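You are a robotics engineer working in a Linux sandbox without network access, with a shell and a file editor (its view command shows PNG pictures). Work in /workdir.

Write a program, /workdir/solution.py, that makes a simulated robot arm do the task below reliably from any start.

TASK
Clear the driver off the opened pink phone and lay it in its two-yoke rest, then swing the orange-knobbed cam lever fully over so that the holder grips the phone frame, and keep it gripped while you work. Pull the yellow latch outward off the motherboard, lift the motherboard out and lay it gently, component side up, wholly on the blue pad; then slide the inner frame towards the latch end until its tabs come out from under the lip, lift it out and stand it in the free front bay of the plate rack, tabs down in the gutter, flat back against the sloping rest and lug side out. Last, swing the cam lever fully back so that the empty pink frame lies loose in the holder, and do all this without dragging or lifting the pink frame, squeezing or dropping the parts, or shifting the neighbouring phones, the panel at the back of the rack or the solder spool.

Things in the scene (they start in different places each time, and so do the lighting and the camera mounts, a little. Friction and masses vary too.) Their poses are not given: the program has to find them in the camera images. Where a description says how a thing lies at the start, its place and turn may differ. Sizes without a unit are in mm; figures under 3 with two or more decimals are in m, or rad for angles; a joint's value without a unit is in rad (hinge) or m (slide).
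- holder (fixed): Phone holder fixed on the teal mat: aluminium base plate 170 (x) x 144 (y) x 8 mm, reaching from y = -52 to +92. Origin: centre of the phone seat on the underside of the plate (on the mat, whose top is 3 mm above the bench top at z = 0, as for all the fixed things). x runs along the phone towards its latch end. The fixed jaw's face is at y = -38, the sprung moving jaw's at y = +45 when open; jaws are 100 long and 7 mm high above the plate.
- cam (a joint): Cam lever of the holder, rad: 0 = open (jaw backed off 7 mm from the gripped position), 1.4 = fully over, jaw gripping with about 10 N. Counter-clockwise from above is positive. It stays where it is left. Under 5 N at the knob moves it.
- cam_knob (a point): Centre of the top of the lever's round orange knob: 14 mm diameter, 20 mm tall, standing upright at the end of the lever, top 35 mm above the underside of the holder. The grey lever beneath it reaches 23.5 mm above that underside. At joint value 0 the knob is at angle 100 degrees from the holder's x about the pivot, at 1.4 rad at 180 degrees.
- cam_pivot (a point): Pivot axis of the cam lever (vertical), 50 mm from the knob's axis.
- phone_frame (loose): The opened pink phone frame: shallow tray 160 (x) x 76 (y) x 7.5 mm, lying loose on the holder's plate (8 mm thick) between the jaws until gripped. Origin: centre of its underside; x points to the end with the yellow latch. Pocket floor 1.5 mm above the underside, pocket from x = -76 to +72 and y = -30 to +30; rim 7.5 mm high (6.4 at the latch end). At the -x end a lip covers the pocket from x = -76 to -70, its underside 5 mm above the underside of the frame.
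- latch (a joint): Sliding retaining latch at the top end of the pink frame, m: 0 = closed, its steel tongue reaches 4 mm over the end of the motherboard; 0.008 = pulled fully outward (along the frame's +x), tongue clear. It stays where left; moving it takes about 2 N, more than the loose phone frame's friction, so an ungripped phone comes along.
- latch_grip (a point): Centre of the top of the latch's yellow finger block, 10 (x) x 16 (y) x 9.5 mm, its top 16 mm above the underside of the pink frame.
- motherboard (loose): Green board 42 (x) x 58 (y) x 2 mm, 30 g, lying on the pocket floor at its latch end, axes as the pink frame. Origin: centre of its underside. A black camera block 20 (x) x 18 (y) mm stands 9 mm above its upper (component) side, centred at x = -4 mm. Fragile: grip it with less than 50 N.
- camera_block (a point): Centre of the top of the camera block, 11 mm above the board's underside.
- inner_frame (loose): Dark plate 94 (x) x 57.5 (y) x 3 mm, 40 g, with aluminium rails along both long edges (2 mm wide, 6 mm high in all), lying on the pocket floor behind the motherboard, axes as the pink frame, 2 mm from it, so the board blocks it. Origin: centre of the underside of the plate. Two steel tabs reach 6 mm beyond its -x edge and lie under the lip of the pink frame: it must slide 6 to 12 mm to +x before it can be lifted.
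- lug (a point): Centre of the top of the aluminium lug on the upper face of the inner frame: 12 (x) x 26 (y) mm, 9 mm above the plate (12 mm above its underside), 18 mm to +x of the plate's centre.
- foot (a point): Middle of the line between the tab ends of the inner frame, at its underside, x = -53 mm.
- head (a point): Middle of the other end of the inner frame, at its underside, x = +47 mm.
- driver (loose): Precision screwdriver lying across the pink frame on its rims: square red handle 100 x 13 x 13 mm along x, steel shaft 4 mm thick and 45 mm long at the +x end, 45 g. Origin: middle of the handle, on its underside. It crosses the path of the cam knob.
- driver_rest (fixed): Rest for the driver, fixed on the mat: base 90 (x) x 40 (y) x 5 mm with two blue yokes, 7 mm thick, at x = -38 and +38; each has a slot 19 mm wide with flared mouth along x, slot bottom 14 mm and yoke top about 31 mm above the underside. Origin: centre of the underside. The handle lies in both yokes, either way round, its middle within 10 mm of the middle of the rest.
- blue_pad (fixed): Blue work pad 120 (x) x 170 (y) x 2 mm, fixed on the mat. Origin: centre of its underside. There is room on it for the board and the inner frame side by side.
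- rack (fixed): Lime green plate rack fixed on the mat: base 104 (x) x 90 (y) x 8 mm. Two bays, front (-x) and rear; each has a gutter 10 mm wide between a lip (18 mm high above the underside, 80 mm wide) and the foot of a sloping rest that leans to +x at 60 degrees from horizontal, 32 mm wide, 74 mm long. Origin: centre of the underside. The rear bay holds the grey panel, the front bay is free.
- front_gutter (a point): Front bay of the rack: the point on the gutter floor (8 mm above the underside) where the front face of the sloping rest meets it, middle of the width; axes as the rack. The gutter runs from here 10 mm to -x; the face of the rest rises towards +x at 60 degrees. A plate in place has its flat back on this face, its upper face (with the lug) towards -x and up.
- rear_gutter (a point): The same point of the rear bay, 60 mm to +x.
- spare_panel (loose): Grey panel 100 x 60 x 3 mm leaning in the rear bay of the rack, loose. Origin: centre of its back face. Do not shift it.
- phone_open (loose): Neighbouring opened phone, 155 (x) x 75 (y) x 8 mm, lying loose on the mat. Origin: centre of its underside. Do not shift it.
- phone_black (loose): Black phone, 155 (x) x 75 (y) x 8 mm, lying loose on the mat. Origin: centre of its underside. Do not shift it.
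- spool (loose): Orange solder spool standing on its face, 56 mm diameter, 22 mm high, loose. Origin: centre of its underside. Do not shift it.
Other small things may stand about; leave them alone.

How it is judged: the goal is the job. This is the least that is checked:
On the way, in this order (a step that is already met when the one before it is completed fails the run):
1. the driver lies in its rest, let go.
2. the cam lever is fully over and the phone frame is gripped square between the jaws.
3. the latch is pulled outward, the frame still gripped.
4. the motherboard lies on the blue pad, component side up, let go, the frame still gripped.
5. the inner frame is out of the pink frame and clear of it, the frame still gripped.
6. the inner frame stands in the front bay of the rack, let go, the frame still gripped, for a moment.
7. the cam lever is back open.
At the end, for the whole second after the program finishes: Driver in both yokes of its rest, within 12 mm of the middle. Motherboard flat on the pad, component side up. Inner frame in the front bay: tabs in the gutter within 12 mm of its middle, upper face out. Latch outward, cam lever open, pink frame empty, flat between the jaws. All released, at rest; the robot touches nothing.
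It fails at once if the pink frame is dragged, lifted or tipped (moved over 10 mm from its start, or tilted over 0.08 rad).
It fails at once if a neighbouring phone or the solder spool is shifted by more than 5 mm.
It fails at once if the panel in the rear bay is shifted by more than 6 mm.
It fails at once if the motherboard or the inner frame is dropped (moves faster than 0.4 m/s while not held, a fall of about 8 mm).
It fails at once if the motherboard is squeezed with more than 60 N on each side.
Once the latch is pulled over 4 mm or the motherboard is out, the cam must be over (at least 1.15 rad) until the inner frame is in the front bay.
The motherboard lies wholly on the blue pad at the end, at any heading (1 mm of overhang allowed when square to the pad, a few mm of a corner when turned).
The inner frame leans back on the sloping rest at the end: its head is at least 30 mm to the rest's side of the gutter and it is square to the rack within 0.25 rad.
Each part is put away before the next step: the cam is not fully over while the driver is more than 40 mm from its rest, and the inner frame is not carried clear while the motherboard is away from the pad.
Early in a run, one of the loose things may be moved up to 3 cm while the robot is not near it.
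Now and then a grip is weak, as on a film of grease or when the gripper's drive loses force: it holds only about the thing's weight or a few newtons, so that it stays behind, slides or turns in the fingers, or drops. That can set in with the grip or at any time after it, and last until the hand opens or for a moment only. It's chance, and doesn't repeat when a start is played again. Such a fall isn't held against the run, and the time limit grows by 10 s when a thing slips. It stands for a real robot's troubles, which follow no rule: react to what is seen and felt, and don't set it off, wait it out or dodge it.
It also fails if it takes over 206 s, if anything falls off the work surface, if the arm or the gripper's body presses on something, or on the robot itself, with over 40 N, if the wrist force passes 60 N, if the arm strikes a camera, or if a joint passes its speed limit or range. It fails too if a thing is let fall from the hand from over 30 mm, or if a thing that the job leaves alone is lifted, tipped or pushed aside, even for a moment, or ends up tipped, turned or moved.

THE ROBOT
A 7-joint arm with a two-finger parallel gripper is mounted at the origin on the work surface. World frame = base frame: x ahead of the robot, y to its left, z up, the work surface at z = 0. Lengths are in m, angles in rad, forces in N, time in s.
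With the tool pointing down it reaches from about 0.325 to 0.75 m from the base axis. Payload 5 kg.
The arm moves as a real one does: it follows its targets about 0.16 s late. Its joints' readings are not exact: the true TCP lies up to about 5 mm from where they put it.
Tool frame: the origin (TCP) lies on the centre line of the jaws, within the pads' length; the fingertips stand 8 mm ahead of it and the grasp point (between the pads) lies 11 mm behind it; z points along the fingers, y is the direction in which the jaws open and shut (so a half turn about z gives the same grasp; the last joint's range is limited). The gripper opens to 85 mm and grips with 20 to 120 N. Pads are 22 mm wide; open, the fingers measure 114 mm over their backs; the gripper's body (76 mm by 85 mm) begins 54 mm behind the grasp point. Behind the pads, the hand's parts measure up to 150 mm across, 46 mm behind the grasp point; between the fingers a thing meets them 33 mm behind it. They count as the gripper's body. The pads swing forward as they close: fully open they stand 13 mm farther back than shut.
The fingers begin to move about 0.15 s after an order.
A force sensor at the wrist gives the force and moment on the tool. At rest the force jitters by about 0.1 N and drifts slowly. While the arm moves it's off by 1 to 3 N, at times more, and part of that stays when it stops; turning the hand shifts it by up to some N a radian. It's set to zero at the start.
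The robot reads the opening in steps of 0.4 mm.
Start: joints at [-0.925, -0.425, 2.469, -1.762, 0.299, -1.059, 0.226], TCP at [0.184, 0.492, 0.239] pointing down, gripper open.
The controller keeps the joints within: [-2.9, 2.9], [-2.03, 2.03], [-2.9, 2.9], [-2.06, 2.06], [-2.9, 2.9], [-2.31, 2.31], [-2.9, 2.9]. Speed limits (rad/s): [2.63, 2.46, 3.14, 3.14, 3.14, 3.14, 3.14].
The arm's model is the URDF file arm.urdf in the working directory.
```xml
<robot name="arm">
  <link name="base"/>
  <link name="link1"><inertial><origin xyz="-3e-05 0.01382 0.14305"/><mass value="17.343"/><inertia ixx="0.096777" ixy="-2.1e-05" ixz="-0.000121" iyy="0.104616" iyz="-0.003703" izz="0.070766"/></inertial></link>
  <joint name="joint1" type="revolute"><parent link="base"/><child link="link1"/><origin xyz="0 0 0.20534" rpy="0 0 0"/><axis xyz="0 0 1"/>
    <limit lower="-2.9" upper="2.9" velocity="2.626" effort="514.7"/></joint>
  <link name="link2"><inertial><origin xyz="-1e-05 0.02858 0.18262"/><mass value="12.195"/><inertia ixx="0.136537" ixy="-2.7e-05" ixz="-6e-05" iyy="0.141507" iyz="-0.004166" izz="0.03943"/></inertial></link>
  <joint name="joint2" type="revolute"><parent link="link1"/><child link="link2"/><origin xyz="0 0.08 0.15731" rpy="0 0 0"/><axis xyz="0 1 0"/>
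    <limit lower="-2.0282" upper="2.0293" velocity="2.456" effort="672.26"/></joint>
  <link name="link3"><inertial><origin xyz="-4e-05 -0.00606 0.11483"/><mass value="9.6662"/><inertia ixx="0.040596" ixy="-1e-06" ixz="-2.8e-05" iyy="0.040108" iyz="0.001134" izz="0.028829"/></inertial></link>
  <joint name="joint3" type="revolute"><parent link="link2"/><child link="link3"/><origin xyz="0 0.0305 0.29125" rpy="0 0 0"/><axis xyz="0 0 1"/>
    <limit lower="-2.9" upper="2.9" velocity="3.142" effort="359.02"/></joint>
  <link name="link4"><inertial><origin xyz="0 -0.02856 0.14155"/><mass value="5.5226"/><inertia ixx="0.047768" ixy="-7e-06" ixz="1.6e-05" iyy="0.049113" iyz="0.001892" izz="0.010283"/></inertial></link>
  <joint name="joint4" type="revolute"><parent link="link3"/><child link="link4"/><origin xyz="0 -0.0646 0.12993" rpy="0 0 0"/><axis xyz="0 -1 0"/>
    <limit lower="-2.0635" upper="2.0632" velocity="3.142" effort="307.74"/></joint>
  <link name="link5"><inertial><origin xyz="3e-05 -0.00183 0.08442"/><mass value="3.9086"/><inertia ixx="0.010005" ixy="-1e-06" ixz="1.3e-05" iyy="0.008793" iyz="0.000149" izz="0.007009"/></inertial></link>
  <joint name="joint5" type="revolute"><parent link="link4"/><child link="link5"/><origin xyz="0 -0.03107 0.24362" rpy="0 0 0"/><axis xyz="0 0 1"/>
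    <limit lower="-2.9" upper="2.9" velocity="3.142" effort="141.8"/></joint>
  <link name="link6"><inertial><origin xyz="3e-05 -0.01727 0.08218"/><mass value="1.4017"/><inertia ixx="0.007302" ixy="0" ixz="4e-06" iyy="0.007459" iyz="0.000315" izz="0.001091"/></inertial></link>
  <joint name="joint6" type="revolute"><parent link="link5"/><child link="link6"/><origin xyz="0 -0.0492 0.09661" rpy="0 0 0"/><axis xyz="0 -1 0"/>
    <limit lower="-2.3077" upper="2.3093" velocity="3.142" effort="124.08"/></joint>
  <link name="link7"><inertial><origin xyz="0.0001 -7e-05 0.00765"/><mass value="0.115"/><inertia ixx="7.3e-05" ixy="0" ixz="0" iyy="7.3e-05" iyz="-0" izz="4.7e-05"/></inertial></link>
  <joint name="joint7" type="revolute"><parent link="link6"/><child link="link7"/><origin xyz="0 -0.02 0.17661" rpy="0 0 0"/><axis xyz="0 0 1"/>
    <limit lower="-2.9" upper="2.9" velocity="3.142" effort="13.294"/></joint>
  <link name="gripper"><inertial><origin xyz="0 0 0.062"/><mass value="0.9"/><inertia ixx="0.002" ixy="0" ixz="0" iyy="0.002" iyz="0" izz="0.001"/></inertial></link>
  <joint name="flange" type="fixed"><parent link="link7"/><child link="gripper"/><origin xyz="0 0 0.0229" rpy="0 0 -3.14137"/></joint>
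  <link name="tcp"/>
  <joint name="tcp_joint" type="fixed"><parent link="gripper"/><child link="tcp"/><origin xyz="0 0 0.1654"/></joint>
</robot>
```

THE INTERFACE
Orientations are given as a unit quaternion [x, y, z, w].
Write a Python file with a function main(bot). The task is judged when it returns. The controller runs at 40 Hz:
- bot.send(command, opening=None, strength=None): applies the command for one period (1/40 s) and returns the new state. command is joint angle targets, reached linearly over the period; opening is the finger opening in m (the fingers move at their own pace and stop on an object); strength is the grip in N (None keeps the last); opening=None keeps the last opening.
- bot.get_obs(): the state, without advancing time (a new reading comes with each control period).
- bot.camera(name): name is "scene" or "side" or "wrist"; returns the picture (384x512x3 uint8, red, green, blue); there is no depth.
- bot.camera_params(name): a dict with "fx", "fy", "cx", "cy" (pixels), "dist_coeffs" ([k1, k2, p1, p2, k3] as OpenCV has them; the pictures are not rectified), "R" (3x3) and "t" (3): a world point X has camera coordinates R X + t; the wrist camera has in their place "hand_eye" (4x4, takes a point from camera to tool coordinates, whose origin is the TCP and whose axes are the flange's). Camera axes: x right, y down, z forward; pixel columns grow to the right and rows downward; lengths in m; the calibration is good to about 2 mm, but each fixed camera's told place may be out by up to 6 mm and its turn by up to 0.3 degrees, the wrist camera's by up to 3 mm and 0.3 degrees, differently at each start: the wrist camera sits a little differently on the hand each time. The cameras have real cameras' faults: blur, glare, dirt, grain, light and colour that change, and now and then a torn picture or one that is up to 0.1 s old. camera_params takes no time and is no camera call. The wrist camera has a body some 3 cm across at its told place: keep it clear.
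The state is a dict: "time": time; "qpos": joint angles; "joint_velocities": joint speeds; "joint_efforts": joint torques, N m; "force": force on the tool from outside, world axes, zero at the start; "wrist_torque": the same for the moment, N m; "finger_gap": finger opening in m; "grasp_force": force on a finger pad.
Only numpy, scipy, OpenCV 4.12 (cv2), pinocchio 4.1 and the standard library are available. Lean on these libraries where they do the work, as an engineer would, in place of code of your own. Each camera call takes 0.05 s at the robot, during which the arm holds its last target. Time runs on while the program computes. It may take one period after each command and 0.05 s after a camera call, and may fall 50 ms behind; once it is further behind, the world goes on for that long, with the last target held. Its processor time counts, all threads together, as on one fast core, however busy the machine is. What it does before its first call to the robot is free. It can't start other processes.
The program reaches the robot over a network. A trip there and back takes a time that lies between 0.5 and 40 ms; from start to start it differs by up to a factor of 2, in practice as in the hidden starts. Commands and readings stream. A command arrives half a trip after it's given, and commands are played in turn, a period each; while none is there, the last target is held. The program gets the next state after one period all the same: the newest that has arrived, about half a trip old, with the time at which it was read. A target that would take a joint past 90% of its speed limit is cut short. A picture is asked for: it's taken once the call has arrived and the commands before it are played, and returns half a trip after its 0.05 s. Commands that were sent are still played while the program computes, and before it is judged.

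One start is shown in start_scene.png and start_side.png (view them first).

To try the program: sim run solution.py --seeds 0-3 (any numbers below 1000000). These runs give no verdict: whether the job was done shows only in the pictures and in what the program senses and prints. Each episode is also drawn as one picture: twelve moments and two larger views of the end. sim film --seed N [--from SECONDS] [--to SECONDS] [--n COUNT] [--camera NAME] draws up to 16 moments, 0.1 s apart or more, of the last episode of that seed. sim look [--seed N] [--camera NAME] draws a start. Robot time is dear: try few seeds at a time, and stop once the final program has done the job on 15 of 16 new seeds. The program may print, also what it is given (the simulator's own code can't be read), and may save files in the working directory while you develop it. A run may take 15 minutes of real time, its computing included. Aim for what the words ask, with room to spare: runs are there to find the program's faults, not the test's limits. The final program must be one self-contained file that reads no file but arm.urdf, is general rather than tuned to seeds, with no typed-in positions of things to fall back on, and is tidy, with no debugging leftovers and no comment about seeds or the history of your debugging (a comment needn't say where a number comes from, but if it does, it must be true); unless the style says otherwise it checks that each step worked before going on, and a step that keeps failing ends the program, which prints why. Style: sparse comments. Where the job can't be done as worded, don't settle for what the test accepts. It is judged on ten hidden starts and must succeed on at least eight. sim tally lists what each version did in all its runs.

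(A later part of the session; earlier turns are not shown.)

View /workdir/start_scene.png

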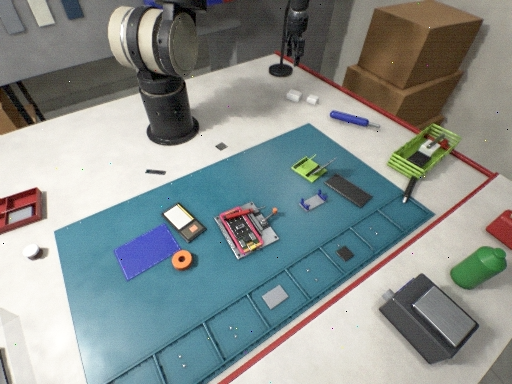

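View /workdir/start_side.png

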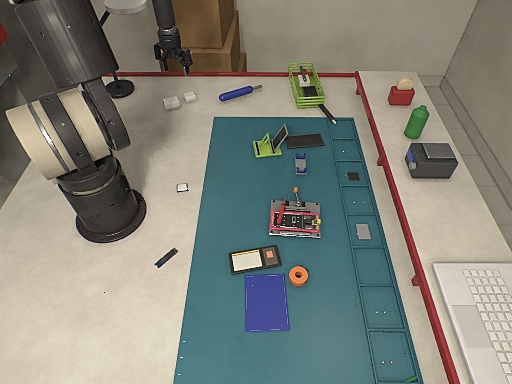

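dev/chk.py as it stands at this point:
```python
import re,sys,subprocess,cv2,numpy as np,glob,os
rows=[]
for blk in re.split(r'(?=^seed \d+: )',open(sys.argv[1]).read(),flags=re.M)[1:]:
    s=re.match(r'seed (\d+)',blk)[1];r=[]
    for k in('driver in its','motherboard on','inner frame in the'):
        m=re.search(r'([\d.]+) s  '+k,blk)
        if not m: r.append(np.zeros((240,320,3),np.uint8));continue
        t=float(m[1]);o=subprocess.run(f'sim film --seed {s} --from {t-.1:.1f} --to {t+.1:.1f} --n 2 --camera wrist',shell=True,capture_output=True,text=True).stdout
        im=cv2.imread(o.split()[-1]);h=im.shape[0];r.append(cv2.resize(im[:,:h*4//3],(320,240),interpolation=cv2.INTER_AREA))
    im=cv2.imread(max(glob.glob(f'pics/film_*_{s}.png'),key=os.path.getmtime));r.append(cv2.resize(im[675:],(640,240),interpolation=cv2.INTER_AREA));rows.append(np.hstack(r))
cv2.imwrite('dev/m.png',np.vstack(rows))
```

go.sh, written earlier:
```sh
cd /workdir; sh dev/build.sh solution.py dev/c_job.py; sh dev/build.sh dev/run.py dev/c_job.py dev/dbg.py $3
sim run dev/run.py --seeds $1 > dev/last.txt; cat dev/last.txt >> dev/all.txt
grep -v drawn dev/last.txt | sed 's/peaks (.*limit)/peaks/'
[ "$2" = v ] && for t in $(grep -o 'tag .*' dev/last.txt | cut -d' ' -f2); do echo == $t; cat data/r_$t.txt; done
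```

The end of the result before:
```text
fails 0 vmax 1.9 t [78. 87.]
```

```bash
cd /workdir && awk 'length>120' solution.py | wc -l; sim run solution.py --seeds 210-213 | tee dev/f2.txt | grep -v drawn | sed 's/peaks (.*limit)/peaks/'; python3 dev/chk.py dev/f2.txt
```

```text
0
seed 210: stopped at 104.97 s: the force at the wrist passed 60 N (104.97 s, 1.07 s of it while the program computed)
  peaks: {'wrist_N': 60.81, 'joint_speed': 0.59}
  printed:
      37.8 s  driver in its rest, 0.3 mm from the middle
      50.7 s  cam at 1.43 rad
      63.3 s  latch pulled from -0.5 to 7.9 mm
      79.4 s  motherboard on the pad, 26 mm inside its edge
     102.6 s  inner frame: the hand ran into something
seed 211: ran (121.02 s, 1.2 s of it while the program computed)
  peaks: {'wrist_N': 19.12, 'joint_speed': 0.59}
  printed:
      37.0 s  driver in its rest, 0.0 mm from the middle
      50.4 s  cam at 1.43 rad
      62.5 s  latch pulled from -0.2 to 8.1 mm
      78.7 s  motherboard on the pad, 26 mm inside its edge
     104.2 s  inner frame in the front bay, 1.8 mm from the middle, 0.02 rad off square
     119.5 s  cam at -0.03 rad
     119.5 s  done
seed 212: ran (124.82 s, 1.21 s of it while the program computed)
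  peaks: {'wrist_N': 16.68, 'joint_speed': 0.59}
  printed:
      38.4 s  driver in its rest, 0.2 mm from the middle
      52.5 s  cam at 1.42 rad
      64.6 s  latch pulled from -0.2 to 8.3 mm
      80.8 s  motherboard on the pad, 26 mm inside its edge
     107.3 s  inner frame in the front bay, 2.2 mm from the middle, 0.03 rad off square
     123.3 s  cam at -0.04 rad
     123.3 s  done
seed 213: ran (123.17 s, 1.41 s of it while the program computed)
  peaks: {'wrist_N': 19.39, 'joint_speed': 0.59}
  printed:
      37.9 s  driver in its rest, 0.6 mm from the middle
      51.5 s  cam at 1.42 rad
      63.9 s  latch pulled from -0.9 to 7.4 mm
      79.7 s  motherboard on the pad, 26 mm inside its edge
     105.7 s  inner frame in the front bay, 2.0 mm from the middle, 0.02 rad off square
     121.7 s  cam at -0.03 rad
     121.7 s  done
4 run
```

```bash
cd /workdir && sim film --seed 210 --from 97 --to 105 --n 16 --camera side; sim film --seed 210 --from 97 --to 105 --n 16 --camera wrist; ls -t *.png */*.png | head -4
```

```text
picture: /workdir/pics/part_34_210.png
picture: /workdir/pics/part_35_210.png
pics/part_35_210.png
pics/part_34_210.png
dev/m.png
pics/part_33_213.png
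```

View /workdir/pics/part_34_210.png

View /workdir/pics/part_35_210.png

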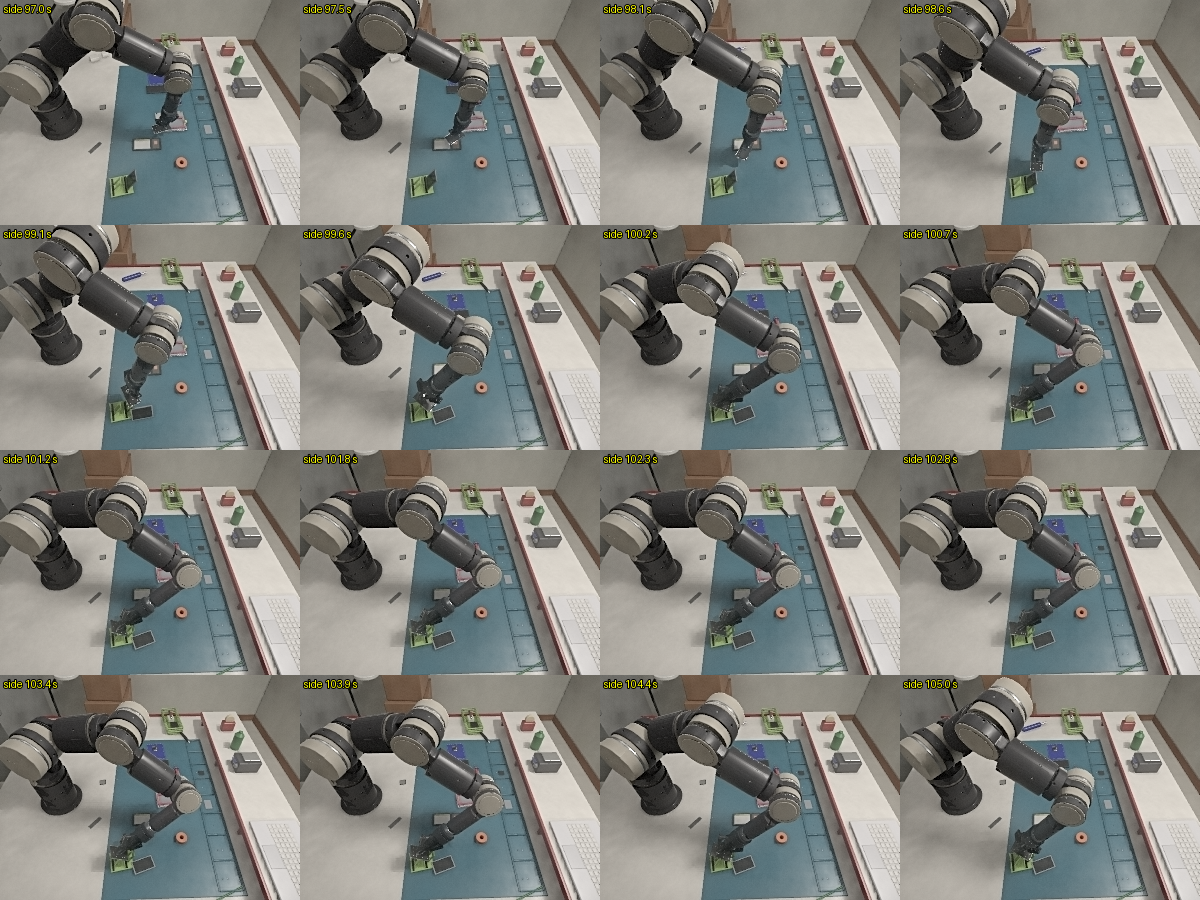

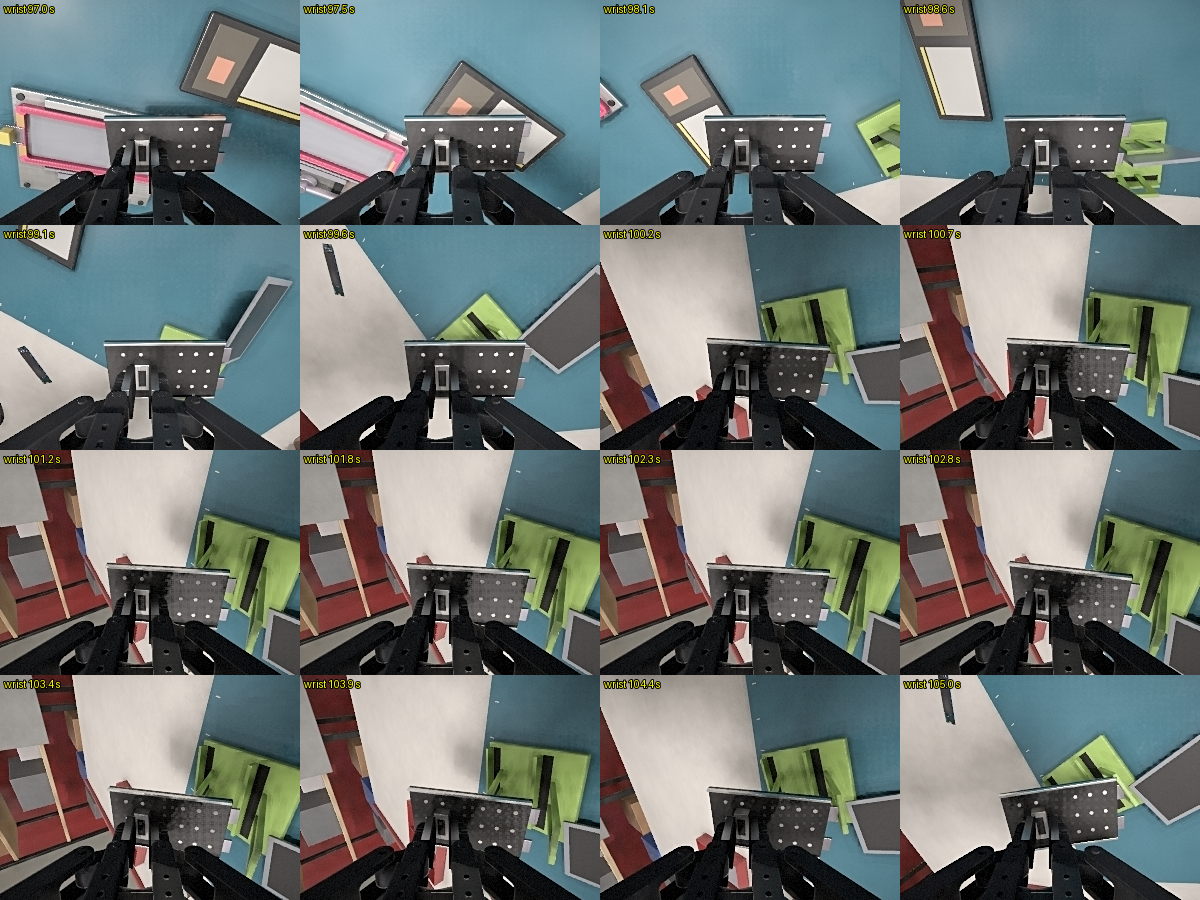

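```bash
cd /workdir && cat dev/b_view.py; sed -n 1,36p dev/models.py; cat dev/go.sh; ls dev data | head -120
```

```text


# ---------------------------------------------------------------- edge models

# Colour contrasts: RGB weights that are higher inside an outline than outside it.
BRIGHT = np.array([0.4, 0.35, 0.25])
DARK = -BRIGHT
METAL = np.array([1.0, 0.0, -0.4])
RED = np.array([1.0, -1.0, 0.0])
YELLOW = np.array([0.5, 0.5, -1.0])
ORANGE = np.array([1.0, 0.0, -1.0])
LIME = np.array([0.4, 0.6, -0.9])
BLUE = np.array([0.0, -1.0, 0.8])
GREEN = np.array([-1.2, 2.0, -1.2])


def edge(a, b, z, colour, pitch=4.0, drop=0.0):
    """Rows of point, outward normal, colour, depth of the side face; the inside is left of a->b."""
    a, b = np.array(a, float), np.array(b, float)
    length = np.linalg.norm(b - a)
    count = max(2, round(length / pitch))
    along = (b - a) / length
    return np.array([np.r_[(a + along * s) * MM, z * MM, along[1], -along[0], 0, colour, drop * MM]
                     for s in (np.arange(count) + 0.5) * length / count])


def box(x0, x1, y0, y1, z, colour, pitch=4.0, drop=0.0):
    c = [(x0, y0), (x1, y0), (x1, y1), (x0, y1)]
    return np.vstack([edge(c[i - 1], c[i], z, colour, pitch, drop) for i in range(4)])


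def disc(x, y, radius, z, colour, count, drop=0.0):
    return np.array([np.r_[np.array([x + radius * np.cos(a), y + radius * np.sin(a), z]) * MM,
                           np.cos(a), np.sin(a), 0, colour, drop * MM]
                     for a in np.arange(count) * 2 * np.pi / count])


def moved(model, T):
    model = model.copy()
    model[:, :3] += T[:3, 3]
    return model


def lattice(xs, ys, zs):
    return np.array([(x, y, z) for x in xs for y in ys for z in zs]) * MM

#MODELS

# ---------------------------------------------------------------- vision

class View:
    """A picture and the pose of the camera that took it."""

    def __init__(self, image, params, camera, usable=None):
        self.image = cv2.GaussianBlur(image.astype(np.float32), (0, 0), 0.7)
        self.params, self.camera = params, camera
        self.usable = np.ones(image.shape[:2], np.uint8) if usable is None else usable
        grain = np.median(np.abs((self.image[::4, 2:] - self.image[::4, :-2]) @ BRIGHT))
        self.contrast = 2 + 3 * grain + 0.02 * np.median(image[::8, ::8])

    def project(self, points):
        p = self.params
        c = apply(inv(self.camera), points)
        depth = np.maximum(c[..., 2], 1e-3)
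        x, y = c[..., 0] / depth, c[..., 1] / depth
        k1, k2, p1, p2, k3 = p["dist_coeffs"]
        r = np.minimum(x * x + y * y, 1.7)
        gain = 1 + r * (k1 + r * (k2 + r * k3))
        u = x * gain + 2 * p1 * x * y + p2 * (r + 2 * x * x)
        v = y * gain + 2 * p2 * x * y + p1 * (r + 2 * y * y)
        return np.stack([p["fx"] * u + p["cx"], p["fy"] * v + p["cy"]], -1)

    def sample(self, pixels):
        pixels = pixels.astype(np.float32)
        return (cv2.remap(self.image, pixels, None, cv2.INTER_LINEAR, borderMode=cv2.BORDER_REPLICATE),
                cv2.remap(self.usable, pixels, None, cv2.INTER_NEAREST) > 0)

    def outline(self, model, T):
        """Model points as seen from here: the foot of a side face where that face shows."""
        eye = apply(inv(T), self.camera[:3, 3])
        points = model[:, :3].copy()
        points[:, 2] -= model[:, 9] * (((eye - points) * model[:, 3:6]).sum(1) > 0)
        return points

    def find_edges(self, model, T, reach):
        """For each model point, the nearest strong edge within `reach` pixels along its normal."""
        points = self.outline(model, T)
        pixels = self.project(apply(T, points))
        along = self.project(apply(T, points + 1e-4 * np.cross(UP, model[:, 3:6]))) - pixels
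        outward = self.project(apply(T, points + 1e-4 * model[:, 3:6])) - pixels
        normal = along[:, ::-1] * [1, -1] / (np.linalg.norm(along, axis=1, keepdims=True) + 1e-12)
        normal *= np.sign((normal * outward).sum(1, keepdims=True))
        steps = np.arange(-reach - 1.5, reach + 1.6, 0.5)
        colours, usable = self.sample(pixels[:, None] + steps[:, None] * normal[:, None])
        profile = (colours * model[:, None, 6:9]).sum(2)
        slope, steps = profile[:, :-4] - profile[:, 4:], steps[2:-2]
        best = (slope * np.exp(-0.5 * (steps / reach) ** 2))[:, 1:-1].argmax(1) + 1
        a, b, c = (slope[np.arange(len(best)), best + i] for i in (-1, 0, 1))
        offset = steps[best] + 0.25 * np.clip((c - a) / np.maximum(2 * b - a - c, 1e-3), -2, 2)
        seen = usable.all(1)
        weight = seen * np.clip(b / self.contrast - 0.4, 0, 1)
        return Edges(points, pixels + offset[:, None] * normal, normal, weight, offset, seen)

    def misfit(self, edges, T):
        return ((self.project(apply(T, edges.points)) - edges.pixels) * edges.normal).sum(1) * edges.weight

    def support(self, model, T):
        """Share of the model's outline that lies on edges of the right colour."""
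        e = self.find_edges(model, T, 3)
        return (e.weight * (np.abs(e.offset) < 2)).sum() / max(e.seen.sum(), 0.6 * len(model))

    def search(self, model, T, span, headings, cell=1.0):
        """Best matches of the outline within `span` mm of T in its plane, one for each heading."""
        z = np.median(model[:, 2])
        n = int(np.ceil(span / cell))
        half = n + int(np.linalg.norm(model[:, :2], axis=1).max() / MM * 1.3 / cell) + 8
        grid = np.arange(-half, half + 1) * cell * MM
        plane = np.stack([*np.meshgrid(grid, grid), np.full((len(grid),) * 2, z)], -1)
        colours, usable = self.sample(self.project(apply(T, plane)))
        colours = cv2.GaussianBlur(colours, (0, 0), 1.0)
        usable = cv2.erode(usable.astype(np.uint8), np.ones((5, 5), np.uint8))
        tints, tint_of = np.unique(model[:, 6:9], axis=0, return_inverse=True)
        fields = []
        for tint in tints:
            gy, gx = np.gradient(colours @ tint.astype(np.float32))
            scale = usable / (np.hypot(gx, gy) + np.float32(0.5 * self.contrast))
            fields.append((gx * scale, gy * scale))
        eye = apply(inv(T), self.camera[:3, 3])
        found = []
        for heading in headings:
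            R = turn(z=heading)
            points = apply(R, self.outline(model, T @ R))
            points = eye + (points - eye) * ((z - eye[2]) / (points[:, 2:] - eye[2]))
            cells = np.clip(np.round(points[:, :2] / (cell * MM)).astype(int) + half - n, 0, 2 * (half - n))
            score = np.zeros((2 * n + 1,) * 2, np.float32)
            for (i, j), (nx, ny, _), k in zip(cells, apply(R, model[:, 3:6]).tolist(), tint_of.ravel()):
                window = np.s_[j:j + 2 * n + 1, i:i + 2 * n + 1]
                score -= nx * fields[k][0][window] + ny * fields[k][1][window]
            j, i = np.unravel_index(score.argmax(), score.shape)
            found.append((score[j, i], T @ shift((i - n) * cell, (j - n) * cell) @ R))
        return [pose for _, pose in sorted(found, key=lambda f: -f[0])]

    def locate(self, model, T, span, turn_span, cell=1.0, accept=lambda pose: True, **fit):
        radius = np.linalg.norm(model[:, :2], axis=1).max() / MM
        count = int(np.ceil(turn_span * radius / (2.5 * cell)))
        headings = np.linspace(-turn_span, turn_span, 2 * count + 1)
        matches = [P for P in self.search(model, T, span, headings, cell) if accept(P)]
        poses = [refine([self], model, P, **fit) for P in matches[:3]]
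        return max(((P, self.support(model, P)) for P in poses), key=lambda f: f[1], default=(T, 0.0))


Edges = namedtuple("Edges", "points pixels normal weight offset seen")


def nudge(v):
    return shift(*v[:3]) @ turn(*v[3:])


def robust_fit(misfit, x):
    """Least squares on pixel misfits that discounts outliers, with a unit prior on x."""
    def residuals(v):
        r = misfit(v)
        return np.r_[np.sign(r) * np.sqrt(np.log1p(r * r)), v]
    return least_squares(residuals, x, method="lm", xtol=1e-4, ftol=1e-4, max_nfev=15 * len(x)).x


def refine(views, model, T, slack=(20, 20, 0.01, 1e-5, 1e-5, 0.3), reaches=(5, 3, 2)):
    """Fit a pose to the edges; slack is how far x, y, z (mm) and the three turns may be out."""
    slack, x = np.array(slack), np.zeros(6)
    for reach in reaches:
        found = [(view, view.find_edges(model, T @ nudge(x * slack), reach)) for view in views]
        x = robust_fit(lambda v: np.concatenate([view.misfit(e, T @ nudge(v * slack)) for view, e in found]), x)
    return T @ nudge(x * slack)


def fit_tilted(views, model, T, anchor, slack):
    """Fit a pose to several views, trying other tilts and the other way round about the anchor point."""
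    def support(P):
        return np.mean([view.support(model, P) for view in views])

    fits = [refine(views, model, T, slack, reaches=(12, 7, 4, 2))]
    if support(fits[0]) < 0.85:
        tilts = np.linspace(-0.6, 0.6, 9)
        others = [fits[0] @ anchor @ turn(x=roll, y=pitch) @ turn(z=flip) @ inv(anchor)
                  for roll, pitch, flip in product(tilts if slack[3] > 0.01 else [0], tilts, (0, np.pi))]
        fits += [refine(views, model, P, slack, reaches=(8, 5, 3, 2)) for P in sorted(others, key=support)[-5:]]
    best = max(fits, key=support)
    return best, np.median([view.support(model, best) for view in views])


def clear_of_hand(params, hand_eye, gap):
    """Mask of the wrist picture that leaves out the fingers and the palm."""
    mask = np.ones((384, 512), np.uint8)
    view = View(np.zeros((8, 8, 3)), params, hand_eye)
    g, tip = gap / MM / 2, tip_reach(gap) / MM
    solids = [[(x, y, z) for x in (-20, 26) for y in (-75, 75) for z in (-66, -72)]]
    for s in (-1, 1):
        pad = [(x, s * y, z) for x in (-12, 12) for y in (g - 1.5, g + 9) for z in (tip, tip - 38)]
        solids.append(pad + [(12, s * (g + 15), tip - 14)])
        solids.append([(x, s * y, z) for x in (-15, 19)
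                       for y, z in ((g - 3, tip - 40), (g + 32, tip - 38), (75, -60), (g / 2, -70))])
    for solid in solids:
        cv2.fillConvexPoly(mask, cv2.convexHull(view.project(np.array(solid) * MM).astype(np.int32)), 0)
    return mask


def survey(views):
    """Rough places of the fixed things, from colours pooled over all views on a map of the mat."""
    cell = 3 * MM
    x, y = np.meshgrid(np.arange(0.2, 0.85, cell), np.arange(-0.7, 0.7, cell))

    def colour_map(view, z, hue, width, saturation):
        colours, usable = view.sample(view.project(np.stack([x, y, np.full_like(x, z * MM)], -1)))
        h, s, v = cv2.split(cv2.cvtColor(colours, cv2.COLOR_RGB2HSV))
        return (usable & (np.abs(wrap(h - hue, 360)) < width) & (s > saturation) & (v > 25)).astype(np.float32)

    def square(n):
        return np.ones((n, n), np.uint8)

    def peak(score, name):
        score = score * mat
        if score.max() <= 1e-3:
            raise Failure(f"the {name} is not in sight")
        at = np.unravel_index(score.argmax(), score.shape)
        return level([x[at], y[at], MAT_TOP], 0)

    teal = (sum(colour_map(v, 3, 190, 22, 0.25) for v in views) > 0).astype(np.uint8)
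    outlines = cv2.findContours(cv2.erode(teal, square(5)), cv2.RETR_EXTERNAL, cv2.CHAIN_APPROX_SIMPLE)[0]
    if not outlines:
        raise Failure("the mat is not in sight")
    mat = cv2.fillConvexPoly(np.zeros_like(teal), cv2.convexHull(max(outlines, key=cv2.contourArea)), 1)

    places = {}
    for name, z, hue, width, size in (("holder", 18, 345, 20, 14), ("rack", 15, 80, 25, 8),
                                      ("pad", 5, 238, 22, 14), ("spool", 22, 25, 14, 7)):
        evidence = mat * sum(colour_map(v, z, hue, width, 0.25) for v in views)
        places[name] = peak(cv2.GaussianBlur(evidence, (0, 0), size), name)

    # The rest is two small blue patches 76 mm apart with no mat showing between them.
    yokes, bare = [], []
    for view in views:
        blue = colour_map(view, 18, 235, 22, 0.25)
        pad = cv2.morphologyEx(cv2.morphologyEx(blue, cv2.MORPH_CLOSE, square(3)), cv2.MORPH_OPEN, square(17))
        yokes.append(cv2.GaussianBlur(blue * mat * (1 - cv2.dilate(pad, square(5))), (0, 0), 3))
        bare.append(cv2.GaussianBlur((1 - blue) * (1 - colour_map(view, 8, 190, 22, 0.25)), (0, 0), 3))
    score = np.zeros(x.shape)
    for a in np.arange(0, np.pi, np.pi / 12):
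        step = np.round(38 * MM / cell * np.array([np.sin(a), np.cos(a)])).astype(int)
        score = np.maximum(score, sum(b * np.sqrt(np.roll(m, step, (0, 1)) * np.roll(m, -step, (0, 1)))
                                      for m, b in zip(yokes, bare)))
    places["rest"] = peak(score, "driver rest")
    return places

HOLDER = np.vstack([box(-85, 85, -52, 92, 8, METAL, 6)]
                   + [disc(x, y, 4.1, 9, DARK, 8) for x in (-76, 76) for y in (-44.6, 84.6)])
PHONE = np.vstack([edge((-72, -38), (72, -38), 7, RED, 6, 7), edge((72, 38), (-72, 38), 7, RED, 6, 7),
                   edge((68, -30), (-68, -30), 7.5, RED, 6), edge((-68, 30), (68, 30), 7.5, RED, 6),
                   edge((-80, 32), (-80, -32), 7, RED, 4, 7), edge((-70, -28), (-70, 28), 7.5, RED, 4, 2.5),
                   edge((72, 28), (72, 14), 6.4, ORANGE), edge((72, -14), (72, -28), 6.4, ORANGE),
                   edge((80, 14), (80, 28), 6.4, ORANGE), edge((80, -28), (80, -14), 6.4, ORANGE)])
KNOB = disc(0, 0, 6.7, 33, ORANGE, 24, 10)
LATCH = box(-5, 5, -8, 8, 16, YELLOW, 2, 8)
PAD = box(-60, 60, -85, 85, 2, BLUE, 8)
REST = np.vstack([edge((-33 * s, -20 * s), (33 * s, -20 * s), 5, METAL) for s in (-1, 1)]
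                 + [edge((45 * s, -18 * s), (45 * s, 18 * s), 5, METAL, 7) for s in (-1, 1)]
                 + [edge((x + 3.5 * s, -9 * s), (x + 3.5 * s, 9 * s), 14, BLUE, 3, 9)
                    for x in (-38, 38) for s in (-1, 1)])
RACK = np.vstack([edge((-52, -45), (52, -45), 8, LIME, 5, 8), edge((52, 45), (-52, 45), 8, LIME, 5, 8),
                  edge((-52, 45), (-52, -45), 8, LIME, 4, 8),
                  edge((52, -45), (52, -35), 8, LIME, 3, 8), edge((52, 35), (52, 45), 8, LIME, 3, 8),
                  edge((-34.3, -40), (-34.3, 40), 8, DARK, 4), edge((16, 40), (16, -40), 10, DARK, 6)]
                 + [edge((x + 4 * s, 40 * s), (x - 4 * s, 40 * s), 8, DARK, 3) for x in (-39, 21) for s in (-1, 1)])
DRIVER = np.vstack([edge((-41, -6.2), (35, -6.2), 12, RED, 4, 11), edge((35, 6.2), (-41, 6.2), 12, RED, 4, 11),
                    edge((-42, 5), (-42, -5), 13, RED, 1.5), edge((36, -5), (36, 5), 13, RED, 1.5),
                    box(42.3, 49.3, -5.8, 5.8, 12.5, RED, 2.5)])
INNER = np.vstack([box(12, 24, -13, 13, 12, BRIGHT, 3), box(15, 21, -8, 8, 12, DARK, 3),
                   edge((-45, 26.75), (45, 26.75), 6, BRIGHT, 6), edge((45, -26.75), (-45, -26.75), 6, BRIGHT, 6)]
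                  + [disc(x, y, 1.8, 3.3, BRIGHT, 4) for x in (-38, -26, -14, 33) for y in (-17, 0, 17)])
BOARD = np.vstack([box(-18, 6, 12, 26, 3.5, BRIGHT, 3), box(-12, 12, -26.5, -13.5, 3.5, BRIGHT, 3),
                   box(9.5, 16.5, -10, 10, 3, ORANGE, 3), box(-21, 21, -29, 29, 2, GREEN, 6),
                   box(-14, 6, -9, 9, 11, -GREEN, 5, 9)])
INNER_IN_PHONE = shift(-21, 0, 1.5)
BOARD_IN_PHONE = shift(49.2, 0, 1.5)
FULL_PHONE = np.vstack([PHONE, moved(INNER, INNER_IN_PHONE), moved(BOARD, BOARD_IN_PHONE)])

CAM_PIVOT = shift(10, 80.5)
CAM_ZERO = np.radians(100)
CAM_OVER = 1.4
cd /workdir; sh dev/build.sh solution.py dev/c_job.py; sh dev/build.sh dev/run.py dev/c_job.py dev/dbg.py $3
sim run dev/run.py --seeds $1 > dev/last.txt; cat dev/last.txt >> dev/all.txt
grep -v drawn dev/last.txt | sed 's/peaks (.*limit)/peaks/'
[ "$2" = v ] && for t in $(grep -o 'tag .*' dev/last.txt | cut -d' ' -f2); do echo == $t; cat data/r_$t.txt; done
data:
r_48_8_77588.pk
r_48_8_77588.txt
r_49_-2_78918.pk
r_49_-2_78918.txt
r_50_11_54362.pk
r_50_11_54362.txt
r_50_13_56197.pk
r_50_13_56197.txt
r_50_8_10289.pk
r_50_8_10289.txt
r_51_4_90764.pk
r_51_4_90764.txt
r_53_0_73526.pk
r_53_0_73526.txt
r_53_4_74288.pk
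r_53_4_74288.txt
r_54_-7_70396.pk
r_54_-7_70396.txt
r_55_-4_31711.pk
r_55_-4_31711.txt
r_55_-4_45538.pk
r_55_-4_45538.txt
r_56_0_44762.pk
r_56_0_44762.txt
r_58_-5_17299.pk
r_58_-5_17299.txt
r_59_-8_6767.pk
r_59_-8_6767.txt
r_59_7_8392.pk
r_59_7_8392.txt
r_60_-6_74272.pk
r_60_-6_74272.txt
r_60_-7_27360.pk
r_60_-7_27360.txt
r_60_-7_34969.pk
r_60_-7_34969.txt
r_60_-7_37720.pk
r_60_-7_37720.txt
r_60_-7_68933.pk
r_60_-7_68933.txt
r_61_-4_5629.pk
r_61_-4_5629.txt
r_61_-5_11517.pk
r_61_-5_11517.txt
r_61_-5_51224.pk
r_61_-5_51224.txt
r_61_-5_5334.pk
r_61_-5_5334.txt
r_61_-6_46289.pk
r_61_-6_46289.txt
r_61_-6_81689.pk
r_61_-6_81689.txt
r_62_-7_49190.pk
r_62_-7_49190.txt
r_62_1_62103.pk
r_62_1_62103.txt
t1_480_120.pk
t1_524_-92.pk
t1_595_-102.pk
t2_496.pk
t2_592.pk
t2_594.pk

dev:
a_arm.py
all.txt
b_view.py
build.sh
c_job.py
chk.py
dbg.py
dry.py
e1.py
e2.py
e3.py
e4.py
e5.py
e6.py
e7.py
ed.py
f1.txt
f2.txt
go.sh
inj.py
k.py
k2.py
last.txt
lay.py
m.png
m2.png
models.py
p0.py
run.py
s_scene.png
s_side.png
s_wrist.png
show.py
t1.py
t2.py
tr.py
```

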